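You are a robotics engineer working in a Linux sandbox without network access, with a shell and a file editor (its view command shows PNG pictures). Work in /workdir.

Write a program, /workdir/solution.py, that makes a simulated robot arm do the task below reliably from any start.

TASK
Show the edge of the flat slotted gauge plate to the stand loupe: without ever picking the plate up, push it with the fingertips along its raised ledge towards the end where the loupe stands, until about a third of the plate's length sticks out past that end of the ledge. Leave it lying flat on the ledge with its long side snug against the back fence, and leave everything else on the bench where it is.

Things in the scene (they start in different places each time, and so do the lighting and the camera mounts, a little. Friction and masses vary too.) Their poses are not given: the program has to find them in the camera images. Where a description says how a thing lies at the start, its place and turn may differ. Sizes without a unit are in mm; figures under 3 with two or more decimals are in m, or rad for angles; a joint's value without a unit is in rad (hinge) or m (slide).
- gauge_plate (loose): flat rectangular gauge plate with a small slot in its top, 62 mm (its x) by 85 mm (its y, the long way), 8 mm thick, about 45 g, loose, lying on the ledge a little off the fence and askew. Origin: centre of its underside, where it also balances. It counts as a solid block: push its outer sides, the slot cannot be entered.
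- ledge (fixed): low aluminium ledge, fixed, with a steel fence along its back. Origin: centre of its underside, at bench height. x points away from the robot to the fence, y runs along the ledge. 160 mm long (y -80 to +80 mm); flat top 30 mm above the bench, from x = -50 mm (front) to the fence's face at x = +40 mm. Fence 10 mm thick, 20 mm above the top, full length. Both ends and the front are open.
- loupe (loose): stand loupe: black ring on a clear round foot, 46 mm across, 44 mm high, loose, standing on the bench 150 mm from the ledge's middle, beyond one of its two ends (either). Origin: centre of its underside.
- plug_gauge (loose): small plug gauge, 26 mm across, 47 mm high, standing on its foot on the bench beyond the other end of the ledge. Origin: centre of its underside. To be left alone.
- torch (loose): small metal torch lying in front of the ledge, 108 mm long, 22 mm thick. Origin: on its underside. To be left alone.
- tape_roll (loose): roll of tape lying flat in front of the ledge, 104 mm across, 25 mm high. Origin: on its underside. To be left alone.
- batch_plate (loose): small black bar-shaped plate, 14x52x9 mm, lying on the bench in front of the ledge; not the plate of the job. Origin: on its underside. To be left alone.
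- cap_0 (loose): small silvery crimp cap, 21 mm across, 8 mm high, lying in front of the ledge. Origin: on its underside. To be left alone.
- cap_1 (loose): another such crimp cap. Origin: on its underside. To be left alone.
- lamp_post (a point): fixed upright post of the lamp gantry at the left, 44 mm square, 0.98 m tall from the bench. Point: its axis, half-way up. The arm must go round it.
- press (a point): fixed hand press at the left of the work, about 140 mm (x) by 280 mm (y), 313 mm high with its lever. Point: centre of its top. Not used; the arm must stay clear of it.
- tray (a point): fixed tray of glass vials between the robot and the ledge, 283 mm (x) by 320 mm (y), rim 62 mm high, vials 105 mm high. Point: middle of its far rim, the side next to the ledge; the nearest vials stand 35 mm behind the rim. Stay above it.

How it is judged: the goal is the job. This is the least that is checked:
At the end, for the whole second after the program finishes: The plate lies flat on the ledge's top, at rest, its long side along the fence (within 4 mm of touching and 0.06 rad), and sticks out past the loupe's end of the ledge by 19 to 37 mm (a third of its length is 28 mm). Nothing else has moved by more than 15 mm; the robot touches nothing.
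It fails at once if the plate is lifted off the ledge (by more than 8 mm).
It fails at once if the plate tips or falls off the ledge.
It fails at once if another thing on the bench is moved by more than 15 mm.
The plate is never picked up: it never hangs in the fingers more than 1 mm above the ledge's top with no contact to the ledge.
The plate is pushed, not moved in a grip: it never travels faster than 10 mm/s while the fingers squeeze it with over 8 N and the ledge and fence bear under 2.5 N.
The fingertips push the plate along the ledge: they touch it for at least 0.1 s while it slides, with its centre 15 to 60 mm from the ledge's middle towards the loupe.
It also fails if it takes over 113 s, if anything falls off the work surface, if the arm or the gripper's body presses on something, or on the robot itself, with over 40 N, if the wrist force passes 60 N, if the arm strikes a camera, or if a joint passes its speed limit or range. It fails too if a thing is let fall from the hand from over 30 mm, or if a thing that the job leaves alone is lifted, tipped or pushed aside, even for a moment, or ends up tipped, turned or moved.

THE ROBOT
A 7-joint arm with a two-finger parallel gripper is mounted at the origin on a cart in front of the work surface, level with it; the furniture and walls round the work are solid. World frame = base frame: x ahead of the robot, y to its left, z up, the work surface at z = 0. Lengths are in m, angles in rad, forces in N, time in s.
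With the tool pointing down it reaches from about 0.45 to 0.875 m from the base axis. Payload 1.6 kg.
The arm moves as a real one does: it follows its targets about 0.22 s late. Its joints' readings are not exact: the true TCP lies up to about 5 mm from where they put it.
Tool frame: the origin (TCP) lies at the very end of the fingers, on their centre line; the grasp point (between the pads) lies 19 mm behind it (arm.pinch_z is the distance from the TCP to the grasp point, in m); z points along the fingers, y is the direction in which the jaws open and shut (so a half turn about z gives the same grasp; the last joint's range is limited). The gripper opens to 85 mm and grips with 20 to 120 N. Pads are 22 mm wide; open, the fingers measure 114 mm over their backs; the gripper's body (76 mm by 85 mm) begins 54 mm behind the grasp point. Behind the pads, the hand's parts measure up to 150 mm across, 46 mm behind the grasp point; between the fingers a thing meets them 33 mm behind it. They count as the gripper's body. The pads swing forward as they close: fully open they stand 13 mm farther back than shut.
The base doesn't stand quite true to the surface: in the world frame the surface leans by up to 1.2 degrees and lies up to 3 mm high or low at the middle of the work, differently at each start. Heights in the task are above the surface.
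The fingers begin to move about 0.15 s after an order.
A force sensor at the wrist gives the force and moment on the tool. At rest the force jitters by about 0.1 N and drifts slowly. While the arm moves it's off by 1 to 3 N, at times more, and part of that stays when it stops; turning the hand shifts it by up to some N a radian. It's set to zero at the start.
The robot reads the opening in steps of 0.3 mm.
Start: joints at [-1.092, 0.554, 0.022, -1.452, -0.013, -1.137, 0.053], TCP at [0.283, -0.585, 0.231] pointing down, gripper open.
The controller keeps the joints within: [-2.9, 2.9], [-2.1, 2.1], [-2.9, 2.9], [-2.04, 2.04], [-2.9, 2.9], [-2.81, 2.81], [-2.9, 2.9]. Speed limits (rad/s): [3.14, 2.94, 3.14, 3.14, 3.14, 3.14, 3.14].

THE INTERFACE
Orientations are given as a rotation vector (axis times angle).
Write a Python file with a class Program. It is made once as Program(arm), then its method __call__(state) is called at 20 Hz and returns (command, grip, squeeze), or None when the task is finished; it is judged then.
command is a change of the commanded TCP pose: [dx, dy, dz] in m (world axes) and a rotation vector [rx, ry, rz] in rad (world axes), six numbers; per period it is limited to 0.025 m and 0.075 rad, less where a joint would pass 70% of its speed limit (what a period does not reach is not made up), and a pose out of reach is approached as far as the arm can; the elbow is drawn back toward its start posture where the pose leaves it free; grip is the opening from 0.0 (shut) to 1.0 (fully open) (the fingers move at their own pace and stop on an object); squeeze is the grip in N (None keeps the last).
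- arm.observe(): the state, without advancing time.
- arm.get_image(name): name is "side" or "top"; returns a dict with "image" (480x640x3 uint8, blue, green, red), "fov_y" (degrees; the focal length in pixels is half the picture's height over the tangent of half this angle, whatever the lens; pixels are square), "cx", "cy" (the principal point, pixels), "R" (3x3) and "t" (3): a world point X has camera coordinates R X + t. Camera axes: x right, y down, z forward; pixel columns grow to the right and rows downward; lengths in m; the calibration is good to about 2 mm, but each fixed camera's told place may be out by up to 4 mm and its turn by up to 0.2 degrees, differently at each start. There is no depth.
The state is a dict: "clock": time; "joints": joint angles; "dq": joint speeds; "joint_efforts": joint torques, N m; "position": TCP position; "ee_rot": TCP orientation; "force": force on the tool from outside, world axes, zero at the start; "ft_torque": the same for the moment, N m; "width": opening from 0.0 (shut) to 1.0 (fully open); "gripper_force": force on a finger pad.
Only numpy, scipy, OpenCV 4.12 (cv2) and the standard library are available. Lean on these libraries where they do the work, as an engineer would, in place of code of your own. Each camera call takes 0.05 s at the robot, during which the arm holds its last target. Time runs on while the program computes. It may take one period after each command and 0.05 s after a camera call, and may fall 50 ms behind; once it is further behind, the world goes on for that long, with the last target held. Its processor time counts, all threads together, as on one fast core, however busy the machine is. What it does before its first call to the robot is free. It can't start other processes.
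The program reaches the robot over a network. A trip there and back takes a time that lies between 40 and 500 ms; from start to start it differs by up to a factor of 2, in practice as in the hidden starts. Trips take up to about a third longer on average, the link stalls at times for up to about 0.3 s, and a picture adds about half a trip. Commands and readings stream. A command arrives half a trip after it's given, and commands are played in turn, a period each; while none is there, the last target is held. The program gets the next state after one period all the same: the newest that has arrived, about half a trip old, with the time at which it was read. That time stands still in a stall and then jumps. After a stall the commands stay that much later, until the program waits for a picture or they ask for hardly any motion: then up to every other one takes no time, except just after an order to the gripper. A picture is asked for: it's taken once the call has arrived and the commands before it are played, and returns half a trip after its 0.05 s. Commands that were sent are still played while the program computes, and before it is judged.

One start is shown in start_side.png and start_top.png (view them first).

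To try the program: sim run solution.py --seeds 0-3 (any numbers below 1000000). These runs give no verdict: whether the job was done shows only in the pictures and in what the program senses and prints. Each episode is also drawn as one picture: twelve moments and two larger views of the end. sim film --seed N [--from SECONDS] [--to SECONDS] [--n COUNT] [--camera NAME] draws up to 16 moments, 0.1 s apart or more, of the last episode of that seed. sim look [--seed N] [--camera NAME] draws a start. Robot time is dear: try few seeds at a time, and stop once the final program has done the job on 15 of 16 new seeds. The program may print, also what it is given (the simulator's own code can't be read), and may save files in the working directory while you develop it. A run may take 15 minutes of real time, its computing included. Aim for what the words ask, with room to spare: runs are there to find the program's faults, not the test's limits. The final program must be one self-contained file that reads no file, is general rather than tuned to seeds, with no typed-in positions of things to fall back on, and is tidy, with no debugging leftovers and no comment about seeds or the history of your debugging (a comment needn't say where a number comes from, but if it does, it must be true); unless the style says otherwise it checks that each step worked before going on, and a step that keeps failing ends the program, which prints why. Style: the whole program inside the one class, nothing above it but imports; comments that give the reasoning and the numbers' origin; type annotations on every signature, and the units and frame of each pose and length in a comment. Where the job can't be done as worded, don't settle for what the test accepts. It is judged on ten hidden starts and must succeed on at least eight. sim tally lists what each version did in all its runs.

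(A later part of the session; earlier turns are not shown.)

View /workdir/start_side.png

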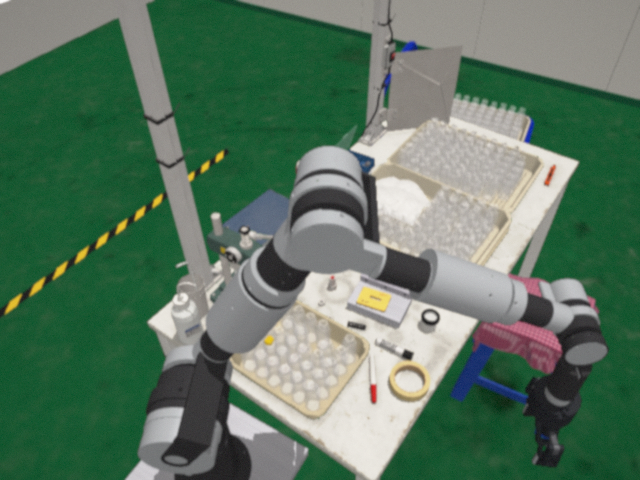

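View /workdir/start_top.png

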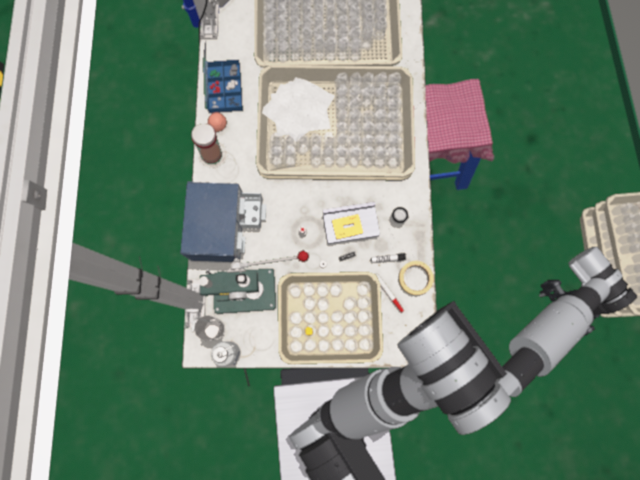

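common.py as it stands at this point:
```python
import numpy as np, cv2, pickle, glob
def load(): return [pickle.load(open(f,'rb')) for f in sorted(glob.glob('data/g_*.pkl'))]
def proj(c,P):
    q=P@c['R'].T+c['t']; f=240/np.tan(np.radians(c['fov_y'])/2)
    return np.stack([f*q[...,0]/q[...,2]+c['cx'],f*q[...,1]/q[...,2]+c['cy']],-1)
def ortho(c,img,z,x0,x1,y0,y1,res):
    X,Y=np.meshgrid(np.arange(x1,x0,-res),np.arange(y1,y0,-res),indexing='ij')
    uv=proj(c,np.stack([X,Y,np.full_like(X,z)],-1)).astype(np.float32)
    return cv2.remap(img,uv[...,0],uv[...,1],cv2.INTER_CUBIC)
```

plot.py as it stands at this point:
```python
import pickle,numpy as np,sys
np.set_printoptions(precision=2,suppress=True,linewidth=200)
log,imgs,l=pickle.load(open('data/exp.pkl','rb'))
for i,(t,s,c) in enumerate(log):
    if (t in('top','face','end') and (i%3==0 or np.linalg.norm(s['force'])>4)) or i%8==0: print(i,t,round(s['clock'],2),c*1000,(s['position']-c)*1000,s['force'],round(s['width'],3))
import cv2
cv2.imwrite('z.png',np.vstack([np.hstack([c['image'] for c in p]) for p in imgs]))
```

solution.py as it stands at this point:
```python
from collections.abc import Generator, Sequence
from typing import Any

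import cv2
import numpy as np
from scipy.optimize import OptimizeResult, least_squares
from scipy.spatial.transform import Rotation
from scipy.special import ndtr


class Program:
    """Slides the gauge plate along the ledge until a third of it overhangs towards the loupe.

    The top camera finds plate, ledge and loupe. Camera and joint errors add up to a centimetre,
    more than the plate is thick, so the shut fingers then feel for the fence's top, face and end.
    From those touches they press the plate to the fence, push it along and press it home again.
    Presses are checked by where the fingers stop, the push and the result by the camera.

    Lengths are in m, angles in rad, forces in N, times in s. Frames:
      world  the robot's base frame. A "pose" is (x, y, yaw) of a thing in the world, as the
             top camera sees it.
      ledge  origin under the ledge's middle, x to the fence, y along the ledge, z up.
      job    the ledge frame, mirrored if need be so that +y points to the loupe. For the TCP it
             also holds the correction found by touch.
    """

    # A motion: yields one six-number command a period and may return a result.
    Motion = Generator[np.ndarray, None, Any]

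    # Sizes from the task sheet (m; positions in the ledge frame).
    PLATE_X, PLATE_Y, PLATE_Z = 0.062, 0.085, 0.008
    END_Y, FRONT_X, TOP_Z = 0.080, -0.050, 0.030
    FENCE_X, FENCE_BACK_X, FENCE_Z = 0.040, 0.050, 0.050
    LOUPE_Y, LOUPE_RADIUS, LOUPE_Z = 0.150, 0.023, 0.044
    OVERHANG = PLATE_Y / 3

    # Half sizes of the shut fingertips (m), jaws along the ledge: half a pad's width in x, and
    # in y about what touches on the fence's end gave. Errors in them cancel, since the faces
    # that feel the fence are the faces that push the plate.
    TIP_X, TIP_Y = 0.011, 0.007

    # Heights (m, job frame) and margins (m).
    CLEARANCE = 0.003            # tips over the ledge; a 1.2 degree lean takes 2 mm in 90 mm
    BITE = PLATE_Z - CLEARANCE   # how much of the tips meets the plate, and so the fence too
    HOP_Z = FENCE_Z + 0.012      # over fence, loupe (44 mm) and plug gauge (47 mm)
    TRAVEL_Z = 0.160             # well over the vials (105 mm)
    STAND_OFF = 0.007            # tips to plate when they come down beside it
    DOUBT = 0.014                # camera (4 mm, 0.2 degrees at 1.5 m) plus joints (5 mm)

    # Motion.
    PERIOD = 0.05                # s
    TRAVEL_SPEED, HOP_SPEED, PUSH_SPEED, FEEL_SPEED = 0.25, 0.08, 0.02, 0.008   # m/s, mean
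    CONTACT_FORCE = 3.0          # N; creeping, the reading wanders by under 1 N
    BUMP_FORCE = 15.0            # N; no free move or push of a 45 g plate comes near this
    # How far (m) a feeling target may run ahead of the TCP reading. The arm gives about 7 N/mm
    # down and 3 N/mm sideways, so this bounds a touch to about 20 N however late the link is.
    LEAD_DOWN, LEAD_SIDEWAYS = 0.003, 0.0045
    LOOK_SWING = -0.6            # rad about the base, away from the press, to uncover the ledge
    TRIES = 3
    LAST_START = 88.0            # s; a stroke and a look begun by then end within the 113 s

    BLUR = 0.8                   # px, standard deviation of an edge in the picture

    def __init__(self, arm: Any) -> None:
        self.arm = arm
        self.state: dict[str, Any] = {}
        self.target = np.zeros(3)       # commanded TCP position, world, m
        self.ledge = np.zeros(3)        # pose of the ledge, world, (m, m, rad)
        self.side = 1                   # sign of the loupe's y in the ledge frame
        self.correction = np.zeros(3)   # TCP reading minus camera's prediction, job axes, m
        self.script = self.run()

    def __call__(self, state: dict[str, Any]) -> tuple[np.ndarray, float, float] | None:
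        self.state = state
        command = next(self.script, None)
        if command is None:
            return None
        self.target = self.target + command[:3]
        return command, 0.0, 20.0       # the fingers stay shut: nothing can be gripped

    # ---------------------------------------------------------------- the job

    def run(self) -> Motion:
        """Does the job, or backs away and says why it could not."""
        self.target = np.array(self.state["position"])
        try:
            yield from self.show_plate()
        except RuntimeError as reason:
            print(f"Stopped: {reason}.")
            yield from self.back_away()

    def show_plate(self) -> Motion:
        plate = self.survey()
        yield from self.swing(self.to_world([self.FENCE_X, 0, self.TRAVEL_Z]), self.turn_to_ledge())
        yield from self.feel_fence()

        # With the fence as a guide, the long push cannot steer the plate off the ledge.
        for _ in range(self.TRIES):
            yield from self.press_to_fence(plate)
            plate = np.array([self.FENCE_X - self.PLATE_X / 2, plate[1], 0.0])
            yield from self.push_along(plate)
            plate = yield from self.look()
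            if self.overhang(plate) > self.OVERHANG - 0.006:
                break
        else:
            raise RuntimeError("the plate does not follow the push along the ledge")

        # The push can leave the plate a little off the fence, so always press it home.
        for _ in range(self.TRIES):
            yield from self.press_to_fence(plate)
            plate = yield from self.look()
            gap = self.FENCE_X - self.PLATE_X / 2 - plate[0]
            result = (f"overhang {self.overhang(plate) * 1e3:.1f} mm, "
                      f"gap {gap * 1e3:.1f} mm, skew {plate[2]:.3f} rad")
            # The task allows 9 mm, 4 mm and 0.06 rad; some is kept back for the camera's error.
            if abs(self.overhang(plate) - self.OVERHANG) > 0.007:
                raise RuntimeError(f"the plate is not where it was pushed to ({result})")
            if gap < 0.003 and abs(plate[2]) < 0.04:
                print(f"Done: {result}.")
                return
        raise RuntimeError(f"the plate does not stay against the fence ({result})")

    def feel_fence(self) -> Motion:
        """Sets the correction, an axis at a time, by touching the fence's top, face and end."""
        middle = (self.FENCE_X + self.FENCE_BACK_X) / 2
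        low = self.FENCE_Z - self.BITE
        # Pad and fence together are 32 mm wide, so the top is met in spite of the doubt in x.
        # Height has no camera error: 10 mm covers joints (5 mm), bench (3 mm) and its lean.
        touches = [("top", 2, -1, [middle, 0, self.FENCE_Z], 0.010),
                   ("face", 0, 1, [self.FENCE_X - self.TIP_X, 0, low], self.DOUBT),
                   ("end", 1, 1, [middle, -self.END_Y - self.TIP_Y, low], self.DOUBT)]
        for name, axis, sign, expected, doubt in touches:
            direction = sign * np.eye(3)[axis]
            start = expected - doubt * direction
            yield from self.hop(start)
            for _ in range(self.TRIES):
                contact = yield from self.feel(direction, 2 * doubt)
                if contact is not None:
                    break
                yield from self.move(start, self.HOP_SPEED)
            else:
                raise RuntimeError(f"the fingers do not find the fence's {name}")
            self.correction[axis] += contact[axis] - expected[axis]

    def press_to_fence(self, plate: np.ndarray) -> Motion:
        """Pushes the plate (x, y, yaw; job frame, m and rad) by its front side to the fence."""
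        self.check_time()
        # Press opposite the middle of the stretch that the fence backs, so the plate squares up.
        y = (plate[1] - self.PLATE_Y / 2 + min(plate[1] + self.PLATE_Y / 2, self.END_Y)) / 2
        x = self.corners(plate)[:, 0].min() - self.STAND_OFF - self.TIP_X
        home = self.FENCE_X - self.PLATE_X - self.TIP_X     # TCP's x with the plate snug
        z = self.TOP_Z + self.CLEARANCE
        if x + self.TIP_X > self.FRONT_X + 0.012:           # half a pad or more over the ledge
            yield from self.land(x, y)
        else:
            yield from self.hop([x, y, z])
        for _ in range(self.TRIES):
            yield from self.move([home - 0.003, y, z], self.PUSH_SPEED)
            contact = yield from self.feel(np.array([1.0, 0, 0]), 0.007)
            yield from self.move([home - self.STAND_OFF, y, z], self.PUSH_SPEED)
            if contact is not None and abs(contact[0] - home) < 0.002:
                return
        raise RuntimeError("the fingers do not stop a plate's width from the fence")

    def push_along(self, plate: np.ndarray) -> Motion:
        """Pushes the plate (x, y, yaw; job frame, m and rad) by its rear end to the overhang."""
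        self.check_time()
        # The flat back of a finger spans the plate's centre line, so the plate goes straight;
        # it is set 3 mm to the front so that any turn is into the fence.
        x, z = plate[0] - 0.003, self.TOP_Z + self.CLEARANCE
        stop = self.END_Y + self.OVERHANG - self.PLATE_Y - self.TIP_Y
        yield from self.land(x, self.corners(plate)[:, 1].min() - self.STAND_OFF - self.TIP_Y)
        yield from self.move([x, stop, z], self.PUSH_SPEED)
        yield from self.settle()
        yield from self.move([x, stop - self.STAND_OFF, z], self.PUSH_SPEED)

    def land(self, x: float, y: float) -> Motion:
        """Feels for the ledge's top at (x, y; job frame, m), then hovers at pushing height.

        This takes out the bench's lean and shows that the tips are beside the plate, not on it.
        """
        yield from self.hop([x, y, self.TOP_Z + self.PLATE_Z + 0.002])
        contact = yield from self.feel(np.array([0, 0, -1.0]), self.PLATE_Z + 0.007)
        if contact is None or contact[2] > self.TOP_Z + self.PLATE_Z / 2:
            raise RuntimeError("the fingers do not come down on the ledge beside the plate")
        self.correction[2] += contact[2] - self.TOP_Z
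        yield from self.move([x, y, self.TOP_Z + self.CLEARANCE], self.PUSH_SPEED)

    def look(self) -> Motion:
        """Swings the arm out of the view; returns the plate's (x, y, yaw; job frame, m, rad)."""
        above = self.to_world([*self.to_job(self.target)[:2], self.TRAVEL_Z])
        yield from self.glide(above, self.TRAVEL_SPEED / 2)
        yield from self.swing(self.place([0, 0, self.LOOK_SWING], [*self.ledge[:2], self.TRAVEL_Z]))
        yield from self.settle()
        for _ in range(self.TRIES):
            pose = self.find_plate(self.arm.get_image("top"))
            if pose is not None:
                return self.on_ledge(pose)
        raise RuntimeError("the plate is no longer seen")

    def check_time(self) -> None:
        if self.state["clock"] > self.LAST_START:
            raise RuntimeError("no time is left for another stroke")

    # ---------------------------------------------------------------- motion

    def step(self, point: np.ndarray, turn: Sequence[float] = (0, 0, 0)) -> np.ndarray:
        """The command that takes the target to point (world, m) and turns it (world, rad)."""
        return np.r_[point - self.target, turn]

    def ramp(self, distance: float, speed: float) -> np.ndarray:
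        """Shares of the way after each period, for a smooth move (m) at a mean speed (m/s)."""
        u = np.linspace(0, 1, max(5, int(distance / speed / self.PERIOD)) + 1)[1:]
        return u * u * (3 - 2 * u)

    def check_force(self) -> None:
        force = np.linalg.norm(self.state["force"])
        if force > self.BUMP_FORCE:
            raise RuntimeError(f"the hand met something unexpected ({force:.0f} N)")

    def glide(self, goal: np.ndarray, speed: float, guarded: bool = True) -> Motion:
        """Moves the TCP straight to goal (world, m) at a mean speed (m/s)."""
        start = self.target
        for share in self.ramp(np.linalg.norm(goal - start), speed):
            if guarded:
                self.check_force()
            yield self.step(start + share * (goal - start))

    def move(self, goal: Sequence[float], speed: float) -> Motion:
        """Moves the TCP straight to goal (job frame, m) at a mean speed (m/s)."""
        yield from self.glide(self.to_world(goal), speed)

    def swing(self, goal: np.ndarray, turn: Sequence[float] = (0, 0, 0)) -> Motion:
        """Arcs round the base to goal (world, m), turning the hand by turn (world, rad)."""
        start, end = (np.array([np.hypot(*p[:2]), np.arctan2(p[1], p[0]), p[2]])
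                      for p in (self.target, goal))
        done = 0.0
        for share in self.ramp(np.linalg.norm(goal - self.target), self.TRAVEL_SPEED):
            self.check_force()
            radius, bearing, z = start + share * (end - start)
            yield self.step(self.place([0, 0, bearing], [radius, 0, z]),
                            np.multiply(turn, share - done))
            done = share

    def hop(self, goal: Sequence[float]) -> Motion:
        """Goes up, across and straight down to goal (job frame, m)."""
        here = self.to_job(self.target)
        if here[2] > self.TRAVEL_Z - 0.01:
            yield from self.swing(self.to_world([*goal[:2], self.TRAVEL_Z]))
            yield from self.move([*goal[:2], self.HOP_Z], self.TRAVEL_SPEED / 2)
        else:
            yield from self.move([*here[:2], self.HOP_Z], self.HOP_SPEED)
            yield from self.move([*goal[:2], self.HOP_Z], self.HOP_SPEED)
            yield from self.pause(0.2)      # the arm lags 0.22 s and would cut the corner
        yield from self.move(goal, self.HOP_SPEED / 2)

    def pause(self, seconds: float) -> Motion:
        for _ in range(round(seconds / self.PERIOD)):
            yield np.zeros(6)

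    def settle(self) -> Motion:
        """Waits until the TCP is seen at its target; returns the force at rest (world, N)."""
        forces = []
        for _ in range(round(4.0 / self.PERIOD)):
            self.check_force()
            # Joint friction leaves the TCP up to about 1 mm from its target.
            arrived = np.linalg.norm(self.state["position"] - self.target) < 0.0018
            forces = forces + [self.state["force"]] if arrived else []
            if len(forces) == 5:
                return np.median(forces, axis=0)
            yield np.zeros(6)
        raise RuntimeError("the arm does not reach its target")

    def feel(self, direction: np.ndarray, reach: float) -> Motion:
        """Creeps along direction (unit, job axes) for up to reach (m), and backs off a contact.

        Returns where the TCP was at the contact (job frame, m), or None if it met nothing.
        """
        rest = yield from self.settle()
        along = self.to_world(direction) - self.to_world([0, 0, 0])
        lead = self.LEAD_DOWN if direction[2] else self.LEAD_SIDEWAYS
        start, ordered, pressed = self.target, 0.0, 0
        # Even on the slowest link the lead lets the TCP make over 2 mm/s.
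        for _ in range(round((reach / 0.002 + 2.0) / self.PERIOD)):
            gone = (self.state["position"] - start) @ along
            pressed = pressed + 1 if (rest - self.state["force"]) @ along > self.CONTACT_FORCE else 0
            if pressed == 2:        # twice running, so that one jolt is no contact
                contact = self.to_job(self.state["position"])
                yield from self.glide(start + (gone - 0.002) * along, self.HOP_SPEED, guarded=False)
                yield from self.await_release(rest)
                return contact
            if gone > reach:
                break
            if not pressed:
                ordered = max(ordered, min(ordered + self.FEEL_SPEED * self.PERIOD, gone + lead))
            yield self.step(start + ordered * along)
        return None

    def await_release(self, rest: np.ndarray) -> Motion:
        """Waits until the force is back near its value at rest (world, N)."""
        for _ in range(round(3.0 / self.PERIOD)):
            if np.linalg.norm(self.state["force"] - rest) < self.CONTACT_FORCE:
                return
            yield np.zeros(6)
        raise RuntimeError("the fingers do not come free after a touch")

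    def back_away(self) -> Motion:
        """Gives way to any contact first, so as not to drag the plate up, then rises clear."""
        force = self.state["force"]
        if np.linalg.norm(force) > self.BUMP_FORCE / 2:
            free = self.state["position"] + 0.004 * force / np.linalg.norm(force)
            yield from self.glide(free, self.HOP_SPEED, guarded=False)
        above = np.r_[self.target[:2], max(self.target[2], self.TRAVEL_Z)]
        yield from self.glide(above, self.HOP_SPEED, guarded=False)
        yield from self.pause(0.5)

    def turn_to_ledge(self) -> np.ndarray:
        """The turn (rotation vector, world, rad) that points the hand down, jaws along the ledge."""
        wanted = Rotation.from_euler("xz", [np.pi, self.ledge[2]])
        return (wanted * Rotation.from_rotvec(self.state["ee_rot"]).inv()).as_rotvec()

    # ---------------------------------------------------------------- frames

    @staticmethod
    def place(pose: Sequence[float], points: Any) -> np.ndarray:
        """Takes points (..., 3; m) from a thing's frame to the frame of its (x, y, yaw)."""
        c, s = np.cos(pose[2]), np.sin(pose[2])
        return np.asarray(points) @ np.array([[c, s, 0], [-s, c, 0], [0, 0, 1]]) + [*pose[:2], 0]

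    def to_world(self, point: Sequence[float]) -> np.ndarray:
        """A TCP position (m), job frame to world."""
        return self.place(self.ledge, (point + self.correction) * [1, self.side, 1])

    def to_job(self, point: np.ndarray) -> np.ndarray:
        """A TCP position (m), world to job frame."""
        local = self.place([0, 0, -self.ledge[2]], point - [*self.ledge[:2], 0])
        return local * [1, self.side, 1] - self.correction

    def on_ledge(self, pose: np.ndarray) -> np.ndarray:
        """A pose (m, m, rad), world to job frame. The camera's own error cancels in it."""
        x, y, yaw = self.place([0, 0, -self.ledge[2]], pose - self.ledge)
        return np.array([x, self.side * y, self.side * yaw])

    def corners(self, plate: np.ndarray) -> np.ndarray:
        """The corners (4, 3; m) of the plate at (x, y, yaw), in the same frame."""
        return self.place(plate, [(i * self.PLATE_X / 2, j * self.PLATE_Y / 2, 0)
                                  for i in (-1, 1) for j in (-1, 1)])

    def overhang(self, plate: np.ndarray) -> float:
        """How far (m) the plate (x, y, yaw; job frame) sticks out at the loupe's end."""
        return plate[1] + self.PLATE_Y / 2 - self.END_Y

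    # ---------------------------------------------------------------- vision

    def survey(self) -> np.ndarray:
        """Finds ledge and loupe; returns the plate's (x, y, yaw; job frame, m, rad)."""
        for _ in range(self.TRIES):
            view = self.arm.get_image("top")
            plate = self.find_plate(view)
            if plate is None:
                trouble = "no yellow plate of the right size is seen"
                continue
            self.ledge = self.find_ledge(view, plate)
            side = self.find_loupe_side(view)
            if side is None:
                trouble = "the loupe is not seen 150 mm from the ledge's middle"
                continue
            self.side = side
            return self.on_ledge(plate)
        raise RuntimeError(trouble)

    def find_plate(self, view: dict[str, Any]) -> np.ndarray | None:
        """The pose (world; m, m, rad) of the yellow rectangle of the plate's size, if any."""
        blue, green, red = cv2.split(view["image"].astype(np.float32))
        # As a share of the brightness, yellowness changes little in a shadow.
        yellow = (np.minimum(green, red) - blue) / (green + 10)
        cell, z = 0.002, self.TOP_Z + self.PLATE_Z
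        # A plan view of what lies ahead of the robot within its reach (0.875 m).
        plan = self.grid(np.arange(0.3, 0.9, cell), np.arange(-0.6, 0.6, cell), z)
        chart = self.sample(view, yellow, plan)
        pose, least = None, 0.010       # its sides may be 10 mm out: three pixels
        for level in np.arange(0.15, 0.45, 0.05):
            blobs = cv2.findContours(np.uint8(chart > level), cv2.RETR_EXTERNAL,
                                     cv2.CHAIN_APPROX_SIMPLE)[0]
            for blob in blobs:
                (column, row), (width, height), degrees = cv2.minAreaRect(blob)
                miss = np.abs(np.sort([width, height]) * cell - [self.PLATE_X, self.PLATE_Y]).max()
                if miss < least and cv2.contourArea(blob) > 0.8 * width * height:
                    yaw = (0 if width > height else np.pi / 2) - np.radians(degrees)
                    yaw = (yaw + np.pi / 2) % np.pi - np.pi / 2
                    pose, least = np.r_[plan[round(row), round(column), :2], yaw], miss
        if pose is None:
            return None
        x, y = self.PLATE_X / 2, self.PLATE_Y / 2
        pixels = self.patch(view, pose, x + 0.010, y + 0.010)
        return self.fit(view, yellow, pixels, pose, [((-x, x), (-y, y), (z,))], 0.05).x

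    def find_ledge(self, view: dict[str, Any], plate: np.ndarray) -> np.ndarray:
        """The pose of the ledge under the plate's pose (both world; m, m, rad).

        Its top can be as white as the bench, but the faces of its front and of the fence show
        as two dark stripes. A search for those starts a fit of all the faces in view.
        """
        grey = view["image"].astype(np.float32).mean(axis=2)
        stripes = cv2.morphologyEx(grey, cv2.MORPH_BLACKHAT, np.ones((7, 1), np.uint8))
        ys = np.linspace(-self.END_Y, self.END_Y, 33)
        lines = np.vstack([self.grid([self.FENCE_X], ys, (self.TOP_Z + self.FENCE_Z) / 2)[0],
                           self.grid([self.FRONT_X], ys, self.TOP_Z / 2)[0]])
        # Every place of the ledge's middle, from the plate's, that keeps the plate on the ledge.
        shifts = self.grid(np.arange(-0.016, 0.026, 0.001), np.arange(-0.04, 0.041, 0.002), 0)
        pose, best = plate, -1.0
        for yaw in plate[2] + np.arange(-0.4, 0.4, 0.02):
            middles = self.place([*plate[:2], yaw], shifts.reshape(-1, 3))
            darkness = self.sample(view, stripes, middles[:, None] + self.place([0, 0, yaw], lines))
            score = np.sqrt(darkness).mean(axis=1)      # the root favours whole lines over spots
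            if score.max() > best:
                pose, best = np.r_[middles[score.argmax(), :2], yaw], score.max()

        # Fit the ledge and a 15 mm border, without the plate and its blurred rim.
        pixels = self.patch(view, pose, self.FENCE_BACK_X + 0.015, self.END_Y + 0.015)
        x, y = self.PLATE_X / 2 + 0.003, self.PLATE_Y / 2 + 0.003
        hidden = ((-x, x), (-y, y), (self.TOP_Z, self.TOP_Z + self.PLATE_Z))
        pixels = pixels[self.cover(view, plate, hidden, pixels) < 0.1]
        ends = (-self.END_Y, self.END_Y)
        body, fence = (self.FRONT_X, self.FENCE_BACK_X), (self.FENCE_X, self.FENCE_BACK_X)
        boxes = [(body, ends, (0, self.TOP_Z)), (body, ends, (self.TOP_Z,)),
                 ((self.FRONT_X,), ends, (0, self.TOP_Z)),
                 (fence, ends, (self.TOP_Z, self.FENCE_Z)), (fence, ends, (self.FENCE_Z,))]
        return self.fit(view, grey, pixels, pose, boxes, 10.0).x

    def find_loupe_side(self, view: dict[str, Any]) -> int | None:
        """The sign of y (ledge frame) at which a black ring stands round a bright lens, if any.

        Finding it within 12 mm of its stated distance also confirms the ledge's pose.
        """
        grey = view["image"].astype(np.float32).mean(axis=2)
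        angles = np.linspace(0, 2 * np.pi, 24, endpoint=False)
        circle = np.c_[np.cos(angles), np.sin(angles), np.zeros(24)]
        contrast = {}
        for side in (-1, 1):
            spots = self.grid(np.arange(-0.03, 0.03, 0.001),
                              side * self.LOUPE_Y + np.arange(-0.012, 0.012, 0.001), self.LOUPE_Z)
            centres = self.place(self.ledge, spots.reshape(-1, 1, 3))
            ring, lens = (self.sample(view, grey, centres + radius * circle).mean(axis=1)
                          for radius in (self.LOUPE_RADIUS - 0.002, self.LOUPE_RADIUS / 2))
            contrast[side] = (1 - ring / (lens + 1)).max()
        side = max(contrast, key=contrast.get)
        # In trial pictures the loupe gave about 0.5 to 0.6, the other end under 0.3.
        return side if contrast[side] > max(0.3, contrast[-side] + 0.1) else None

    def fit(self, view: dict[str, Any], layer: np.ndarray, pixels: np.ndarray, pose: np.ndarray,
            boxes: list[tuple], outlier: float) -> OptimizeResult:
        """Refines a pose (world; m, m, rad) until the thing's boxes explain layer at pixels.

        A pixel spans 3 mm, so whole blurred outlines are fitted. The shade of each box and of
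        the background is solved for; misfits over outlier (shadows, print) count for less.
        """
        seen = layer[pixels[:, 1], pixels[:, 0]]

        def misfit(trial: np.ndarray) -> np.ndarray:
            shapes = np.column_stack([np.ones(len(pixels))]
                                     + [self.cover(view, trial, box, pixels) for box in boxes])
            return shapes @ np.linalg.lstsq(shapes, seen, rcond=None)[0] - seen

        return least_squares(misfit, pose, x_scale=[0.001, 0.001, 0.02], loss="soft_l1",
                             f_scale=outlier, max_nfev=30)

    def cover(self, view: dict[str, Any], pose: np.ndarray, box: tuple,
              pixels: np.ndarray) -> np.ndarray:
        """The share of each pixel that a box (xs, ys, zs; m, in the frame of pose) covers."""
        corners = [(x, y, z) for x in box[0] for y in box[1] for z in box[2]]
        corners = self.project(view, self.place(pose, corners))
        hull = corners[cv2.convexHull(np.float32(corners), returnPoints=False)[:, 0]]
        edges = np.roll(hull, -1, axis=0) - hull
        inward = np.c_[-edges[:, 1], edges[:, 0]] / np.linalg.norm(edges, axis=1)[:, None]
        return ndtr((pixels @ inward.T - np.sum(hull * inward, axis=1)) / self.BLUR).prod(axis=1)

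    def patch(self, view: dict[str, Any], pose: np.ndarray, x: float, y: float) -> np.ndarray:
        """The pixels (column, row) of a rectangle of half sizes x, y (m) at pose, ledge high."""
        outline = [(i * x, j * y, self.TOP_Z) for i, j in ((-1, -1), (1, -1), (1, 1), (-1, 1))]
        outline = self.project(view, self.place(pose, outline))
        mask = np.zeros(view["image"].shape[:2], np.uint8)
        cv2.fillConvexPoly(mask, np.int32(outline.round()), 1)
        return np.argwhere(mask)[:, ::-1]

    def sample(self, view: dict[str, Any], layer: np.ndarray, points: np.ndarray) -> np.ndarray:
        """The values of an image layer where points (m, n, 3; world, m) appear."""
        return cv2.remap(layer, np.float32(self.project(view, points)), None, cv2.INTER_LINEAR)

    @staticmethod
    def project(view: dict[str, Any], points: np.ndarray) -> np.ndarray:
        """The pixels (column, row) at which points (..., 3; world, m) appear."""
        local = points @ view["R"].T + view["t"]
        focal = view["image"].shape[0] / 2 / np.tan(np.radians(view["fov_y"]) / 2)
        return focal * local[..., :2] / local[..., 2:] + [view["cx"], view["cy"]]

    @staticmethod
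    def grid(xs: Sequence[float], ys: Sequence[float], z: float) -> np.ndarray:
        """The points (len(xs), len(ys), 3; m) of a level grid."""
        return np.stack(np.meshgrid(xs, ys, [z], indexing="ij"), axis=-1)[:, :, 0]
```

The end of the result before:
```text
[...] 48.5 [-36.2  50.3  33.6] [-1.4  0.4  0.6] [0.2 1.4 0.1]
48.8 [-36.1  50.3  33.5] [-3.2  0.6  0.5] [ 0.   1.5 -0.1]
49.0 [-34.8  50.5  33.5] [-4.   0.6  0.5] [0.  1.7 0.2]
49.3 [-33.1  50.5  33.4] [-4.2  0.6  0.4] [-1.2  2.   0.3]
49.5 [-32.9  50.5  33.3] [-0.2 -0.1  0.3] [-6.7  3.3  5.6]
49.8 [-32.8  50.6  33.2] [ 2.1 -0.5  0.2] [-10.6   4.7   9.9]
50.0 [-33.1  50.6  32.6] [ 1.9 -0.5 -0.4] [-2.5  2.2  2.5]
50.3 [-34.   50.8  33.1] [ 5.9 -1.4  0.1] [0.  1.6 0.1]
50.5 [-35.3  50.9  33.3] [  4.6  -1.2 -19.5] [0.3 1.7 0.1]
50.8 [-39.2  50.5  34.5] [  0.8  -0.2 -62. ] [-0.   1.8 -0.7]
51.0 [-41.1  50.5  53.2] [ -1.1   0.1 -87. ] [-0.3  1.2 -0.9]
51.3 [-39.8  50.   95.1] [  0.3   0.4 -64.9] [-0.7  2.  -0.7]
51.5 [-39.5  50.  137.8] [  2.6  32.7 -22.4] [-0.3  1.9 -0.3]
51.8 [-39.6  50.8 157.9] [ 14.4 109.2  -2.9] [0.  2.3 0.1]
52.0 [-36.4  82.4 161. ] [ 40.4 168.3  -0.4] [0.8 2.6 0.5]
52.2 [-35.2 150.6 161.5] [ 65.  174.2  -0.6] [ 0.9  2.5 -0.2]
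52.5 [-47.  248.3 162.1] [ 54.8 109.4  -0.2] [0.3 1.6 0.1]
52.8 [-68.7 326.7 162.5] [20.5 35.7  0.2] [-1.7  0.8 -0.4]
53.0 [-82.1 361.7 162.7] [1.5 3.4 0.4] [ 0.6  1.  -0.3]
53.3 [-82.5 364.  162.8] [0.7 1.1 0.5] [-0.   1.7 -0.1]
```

```bash
cd /workdir; cat > knob.py <<'E'
import pickle,numpy as np,cv2
from common import *
np.set_printoptions(precision=3,suppress=True)
log,imgs,l=pickle.load(open('data/exp.pkl','rb'))
def tri(cs,uvs):
    A=[];b=[]
    for c,(u,v) in zip(cs,uvs):
        f=240/np.tan(np.radians(c['fov_y'])/2); d=c['R'].T@[(u-c['cx'])/f,(v-c['cy'])/f,1]; d/=np.linalg.norm(d); o=-c['R'].T@c['t']; M=np.eye(3)-np.outer(d,d);A.append(M);b.append(M@o)
    return np.linalg.lstsq(np.vstack(A),np.hstack(b),rcond=None)[0]
def red(c,u,v):
    im=c['image'].astype(float); m=(im[...,2]-im[...,1]>60); ys,xs=np.nonzero(m); k=np.hypot(xs-u,ys-v)<14; print(k.sum()); return xs[k].mean(),ys[k].mean()
d=pickle.load(open('data/r_6347_566.pkl','rb')); t=d['views'][0]; s=imgs[0][1]
print(tri([t,s],[red(t,309,248),red(s,308,250)]))
z=s['image'][130:330,260:440]; z=cv2.resize(z,None,fx=5,fy=5,interpolation=cv2.INTER_CUBIC)
p=[x for x in log if x[0]=='top'][-1][1]['position']
for h in np.arange(0,.5,.05):
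    u=np.int32((proj(s,p+[0,0,h])-[260,130]+.5)*5); cv2.circle(z,u,3,(0,0,255),-1); cv2.putText(z,f'{h:.2f}',u+[60,0],0,.6,(0,0,255),2)
cv2.imwrite('z.png',z)
E
python3 knob.py
```

View /workdir/z.png

```text
77
97
[0.472 0.035 0.318]
```

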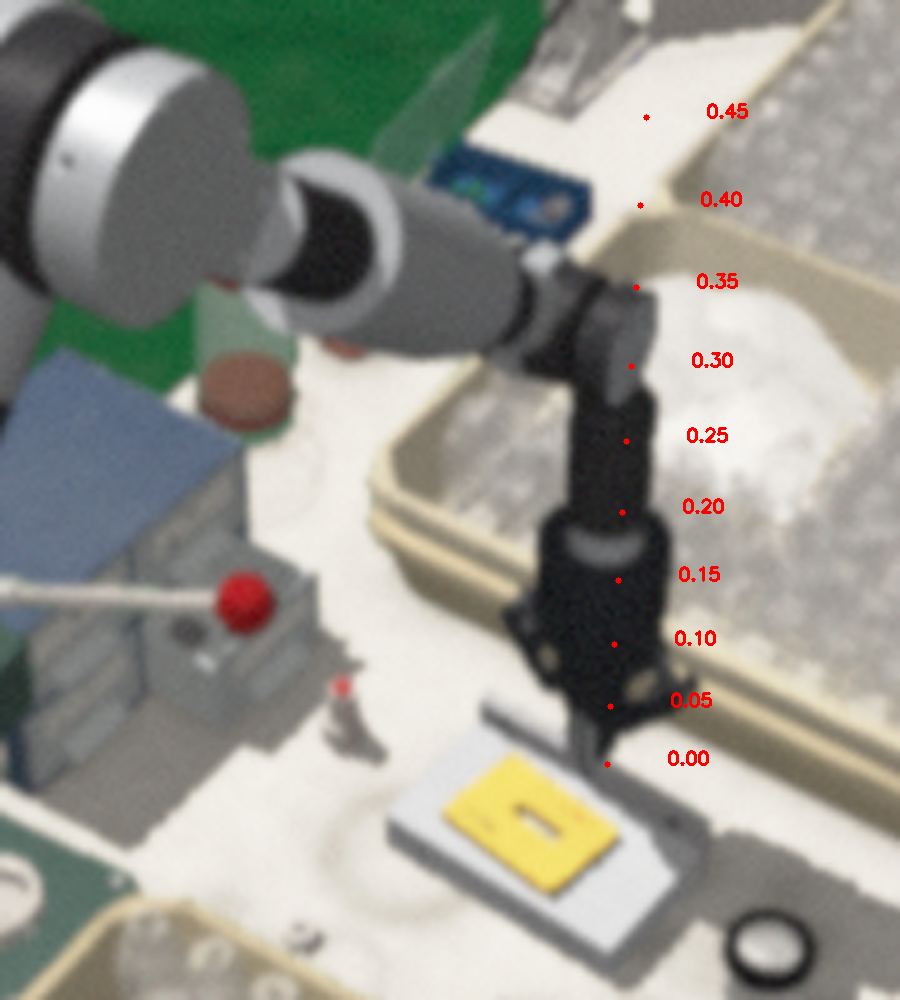

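```bash
cd /workdir; (cat solution.py; cat <<'E'
import pickle
_B=Program
class Program(_B):
    def show_plate(s):
        s.survey(); out=[]
        yield from s.swing(np.array([.53,-.09,.13]), s.turn_to_ledge())
        yield from s.glide(np.array([.53,-.09,.032]),.08)
        for p in [(.53,-.04),(.515,-.02),(.515,.01)]:
            yield from s.glide(np.array([*p,.032]),.02); yield from s.settle(); yield from s.pause(.5)
            print(p,((s.state['position']-s.target)*1e3).round(1),s.state['joint_efforts'].round(1),s.state['force'].round(1),s.state['joints'].round(2))
            out.append([s.arm.get_image(n) for n in('top','side')])
        pickle.dump(out,open('data/clear.pkl','wb'))
E
) > exp2.py; sim run exp2.py --seeds 2; python3 -c "
import pickle,cv2,numpy as np
o=pickle.load(open('data/clear.pkl','rb'))
r=lambda x:cv2.resize(x,None,fx=4,fy=4,interpolation=cv2.INTER_CUBIC)
cv2.imwrite('z.png',np.hstack([np.vstack([r(t['image'][170:310,240:390]),r(s['image'][170:330,240:390])]) for t,s in o]))"
```

View /workdir/z.png

```text
seed 2: ran (16.09 s, 0.29 s of it while the program computed)
  peaks (forces smoothed over 0.04 s; joint_speed as a share of its limit): {'wrist_N': 0.7, 'joint_speed': 0.18}
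  printed:
    (0.53, -0.04) [ 0.2 -0.1  0.5] [  3.2 -35.4  -4.4   9.    0.4  -0.4  -0.1] [0.  1.5 0. ] [-0.01  0.64 -0.02 -1.93  0.02 -0.57  0.12]
    (0.515, -0.02) [-0.2 -0.1  0.7] [  3.2 -38.   -4.7   7.3   0.4   0.2  -0.1] [ 0.   1.4 -0.3] [ 0.05  0.63 -0.05 -1.96  0.06 -0.55  0.13]
    (0.515, 0.01) [-0.1 -0.1  0.5] [  3.2 -34.7  -4.8   8.8   0.4  -0.4  -0.1] [0.  1.3 0.1] [ 0.12  0.63 -0.07 -1.96  0.07 -0.55  0.17]
seed 2 drawn, picture: /workdir/pics/film_16_2.png
1 run
```

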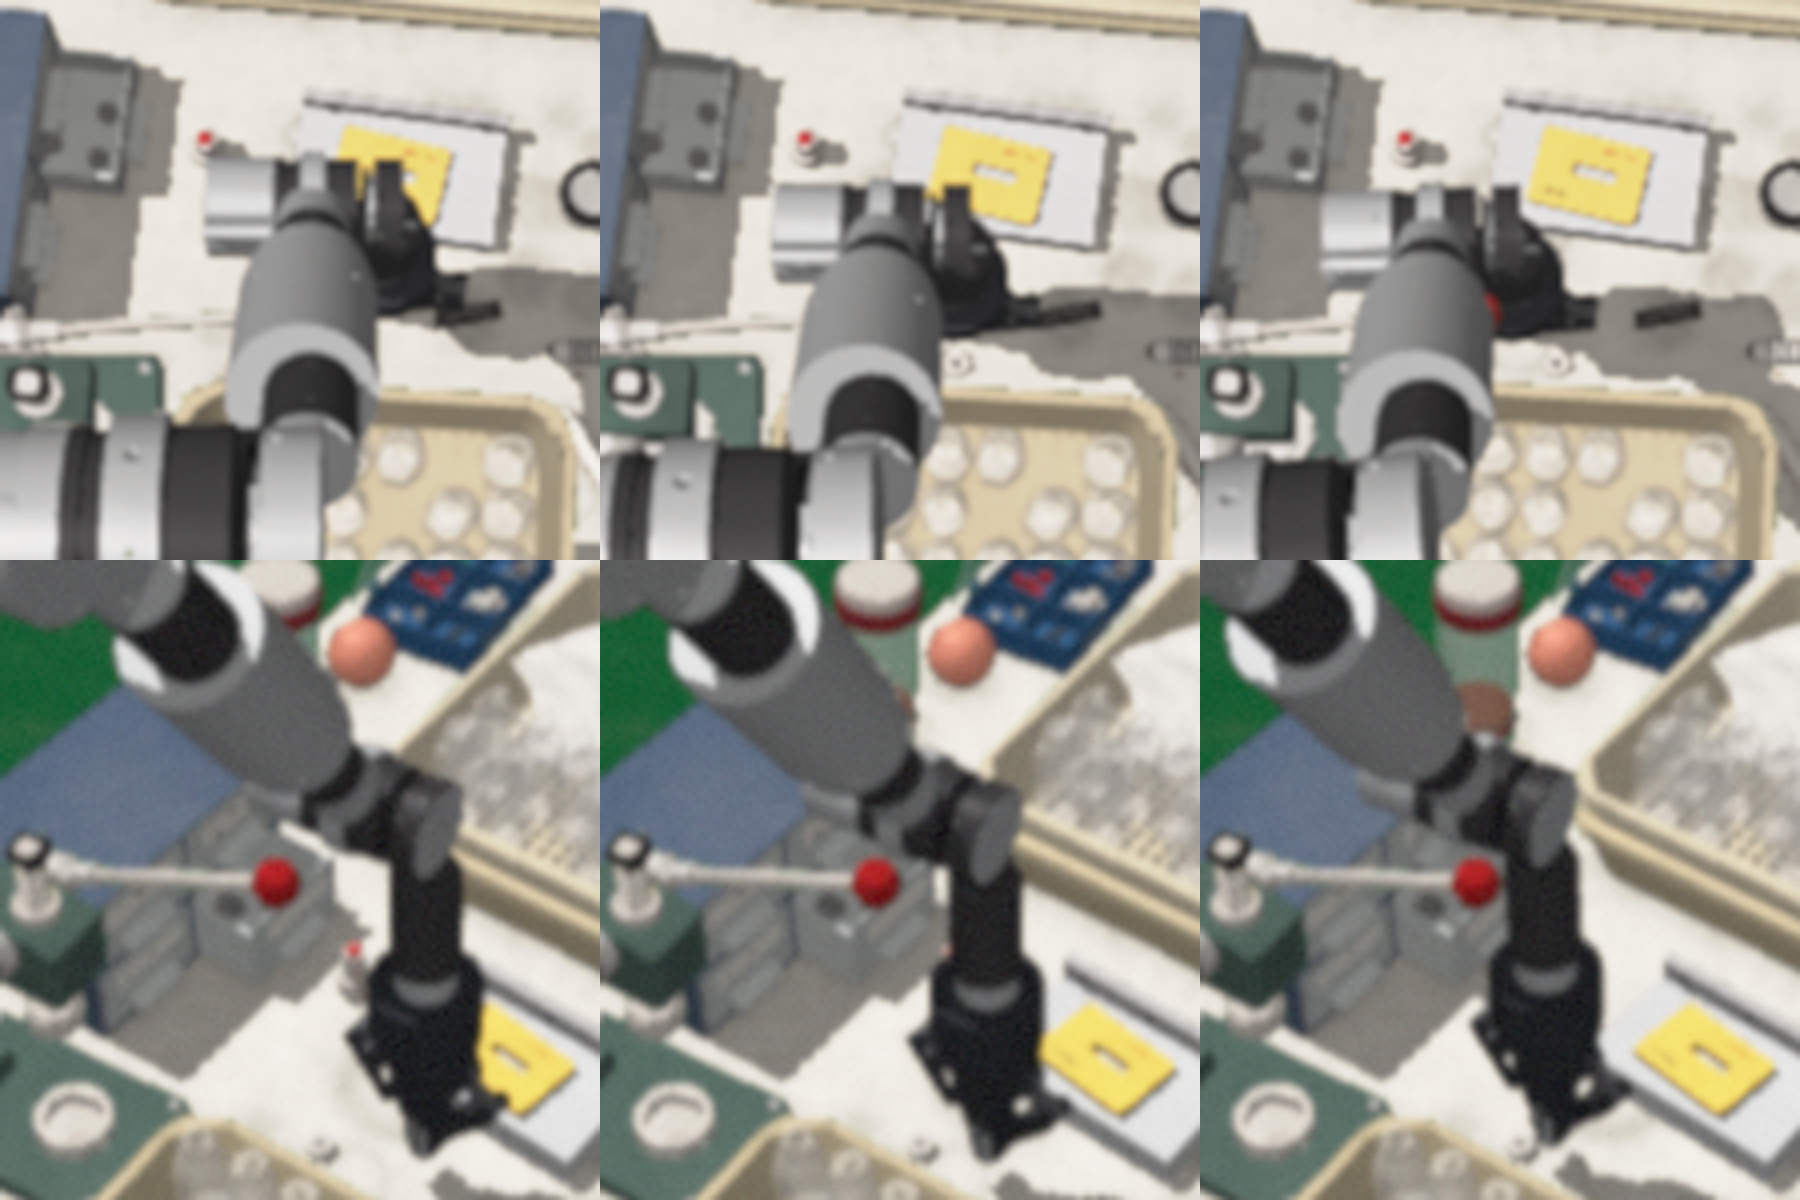

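```bash
cd /workdir; python3 - <<'E'
s=open('solution.py').read()
def rep(a,b):
    global s
    assert s.count(a)==1,a
    s=s.replace(a,b)
rep("TRAVEL_Z = 0.160             # well over the vials (105 mm)","TRAVEL_Z = 0.120             # over the vials (105 mm), the gripper's body under the press's lever")
rep("DOUBT = 0.014                # camera (4 mm, 0.2 degrees at 1.5 m) plus joints (5 mm)",
    "DOUBT = 0.020                # camera (2 + 4 mm, 0.2 degrees at 1.5 m), joints (5 mm), fit (3 mm)\n    DOUBT_Z = 0.011              # joints (5 mm), the bench's height (3 mm) and its lean")
rep("bounds a touch to about 20 N","bounds a touch to about 25 N")
a=s.index("        # Pad and fence together"); b=s.index("    def press_to_fence")
s=s[:a]+'''        # Pad and fence together are 32 mm wide; should the top be missed, try to either side.
        yield from self.touch("top", 2, [[middle + dx, 0, self.FENCE_Z] for dx in (0, 0.012, -0.012)])
        yield from self.touch("face", 0, [[self.FENCE_X - self.TIP_X, 0, low]] * 2)
        yield from self.touch("end", 1, [[middle, -self.END_Y - self.TIP_Y, low]] * 2)

    def touch(self, name: str, axis: int, spots: list[list[float]]) -> Motion:
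        """Corrects one axis by feeling along it at spots (expected TCP; job frame, m) in turn."""
        direction = np.diag([1.0, 1.0, -1.0])[axis]
        doubt = self.DOUBT_Z if axis == 2 else self.DOUBT
        for spot in spots:
            yield from self.hop(spot - doubt * direction)
            contact = yield from self.feel(direction, 2 * doubt)
            if contact is not None:
                self.correction[axis] += contact[axis] - spot[axis]
                return
        raise RuntimeError(f"the fingers do not find the fence's {name}")

'''+s[b:]
rep("""        yield from self.land(x, self.corners(plate)[:, 1].min() - self.STAND_OFF - self.TIP_Y)
""","""        # Squaring up to the fence, unseen, may have shifted the plate some 5 mm along it.
        rear = self.corners(plate)[:, 1].min() - 0.005
        yield from self.land(x, rear - self.STAND_OFF - self.TIP_Y)
""")
rep("contact[2] > self.TOP_Z + self.PLATE_Z / 2:","contact[2] > self.TOP_Z + self.BITE:")
rep("self.PLATE_Z + 0.007)","self.PLATE_Z + 0.008)")
open('solution.py','w').write(s)
E
cat solution.py devtail.py > dev.py && sim run dev.py --seeds 3-6
```

```text
seed 3: ran (53.35 s, 0.31 s of it while the program computed)
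  peaks (forces smoothed over 0.04 s; joint_speed as a share of its limit): {'wrist_N': 21.85, 'joint_speed': 0.2}
  printed:
    ledge [ 0.617 -0.043  0.043] -1 plate [-13.2   2.   96.2]
    7.7 feel [ 0  0 -1] [44.9  0.1 49.3]
    13.6 feel [1 0 0] [31.6  0.3 45.4]
    20.2 feel [0 1 0] [ 44.9 -85.8  45.4]
    26.7 feel [1 0 0] [-32.5   2.2  33.3]
    32.4 feel [ 0  0 -1] [  5.9 -59.4  29.7]
    39.7 look [ 7.8 66.7 19.2] 29.2
    45.9 feel [ 0  0 -1] [-42.1  52.2  28.5]
    48.5 feel [1 0 0] [-33.5  52.1  33.3]
    51.4 look [ 7.8 66.6 19.9] 29.1
    Done: overhang 29.1 mm, gap 1.2 mm, skew 0.020 rad.
    data/r_6172_434.pkl
seed 4: ran (61.18 s, 0.31 s of it while the program computed)
  peaks (forces smoothed over 0.04 s; joint_speed as a share of its limit): {'wrist_N': 18.98, 'joint_speed': 0.19}
  printed:
    ledge [ 0.636 -0.174 -0.168] 1 plate [ -7.5  -3.6 -81.1]
    9.4 feel [ 0  0 -1] [45.3 -0.5 51.5]
    16.4 feel [1 0 0] [37.9 -0.5 45.8]
    23.4 feel [0 1 0] [ 45.2 -90.2  45.9]
    29.6 feel [1 0 0] [-33.1  -4.1  33.7]
    36.4 feel [ 0  0 -1] [  6.3 -65.6  30.9]
    44.7 look [ 8.4 64.6 23.5] 27.1
    52.5 feel [ 0  0 -1] [-41.3  50.6  30. ]
    55.4 feel [1 0 0] [-32.7  50.6  33.7]
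    58.8 look [ 8.9 64.6 17.7] 27.1
    Done: overhang 27.1 mm, gap 0.1 mm, skew 0.018 rad.
    data/r_6363_1736.pkl
seed 5: ran (54.33 s, 0.32 s of it while the program computed)
  peaks (forces smoothed over 0.04 s; joint_speed as a share of its limit): {'wrist_N': 26.65, 'joint_speed': 0.2}
  printed:
    ledge [ 0.614 -0.106 -0.09 ] -1 plate [-13.6   4.4 112.4]
    8.2 feel [ 0  0 -1] [45.   0.  46.6]
    14.5 feel [1 0 0] [34.2 -0.3 45. ]
    21.6 feel [0 1 0] [ 44.9 -81.8  45. ]
    28.2 feel [1 0 0] [-32.9   4.6  32.9]
    33.5 feel [ 0  0 -1] [  5.9 -57.   31. ]
    40.8 look [ 8.2 66.5 19.4] 29.0
    46.8 feel [ 0  0 -1] [-41.7  52.1  28.3]
    49.4 feel [1 0 0] [-33.   52.2  32.9]
    52.3 look [ 8.4 66.5 17.2] 29.0
    Done: overhang 29.0 mm, gap 0.6 mm, skew 0.017 rad.
    data/r_6139_1064.pkl
seed 6: ran (50.65 s, 0.32 s of it while the program computed)
  peaks (forces smoothed over 0.04 s; joint_speed as a share of its limit): {'wrist_N': 27.4, 'joint_speed': 0.2}
  printed:
    ledge [ 0.593 -0.126 -0.049] -1 plate [-2.7 -3.3 40.3]
    6.8 feel [ 0  0 -1] [45.   0.  50.1]
    12.5 feel [1 0 0] [30.7  0.  44.9]
    19.3 feel [0 1 0] [ 45. -84.  45.]
    25.1 feel [1 0 0] [-33.1  -3.6  32.9]
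    30.3 feel [ 0  0 -1] [  6.  -64.8  30.9]
    38.0 look [ 9.7 65.9 12. ] 28.4
    43.3 feel [ 0  0 -1] [-39.9  51.7  30.4]
    45.9 feel [1 0 0] [-33.5  52.1  33. ]
    48.7 look [ 9.7 65.9 12.3] 28.4
    Done: overhang 28.4 mm, gap -0.7 mm, skew 0.012 rad.
    data/r_5925_1259.pkl
seed 3 drawn, picture: /workdir/pics/film_20_3.png
seed 4 drawn, picture: /workdir/pics/film_20_4.png
seed 5 drawn, picture: /workdir/pics/film_20_5.png
seed 6 drawn, picture: /workdir/pics/film_20_6.png
4 run
```

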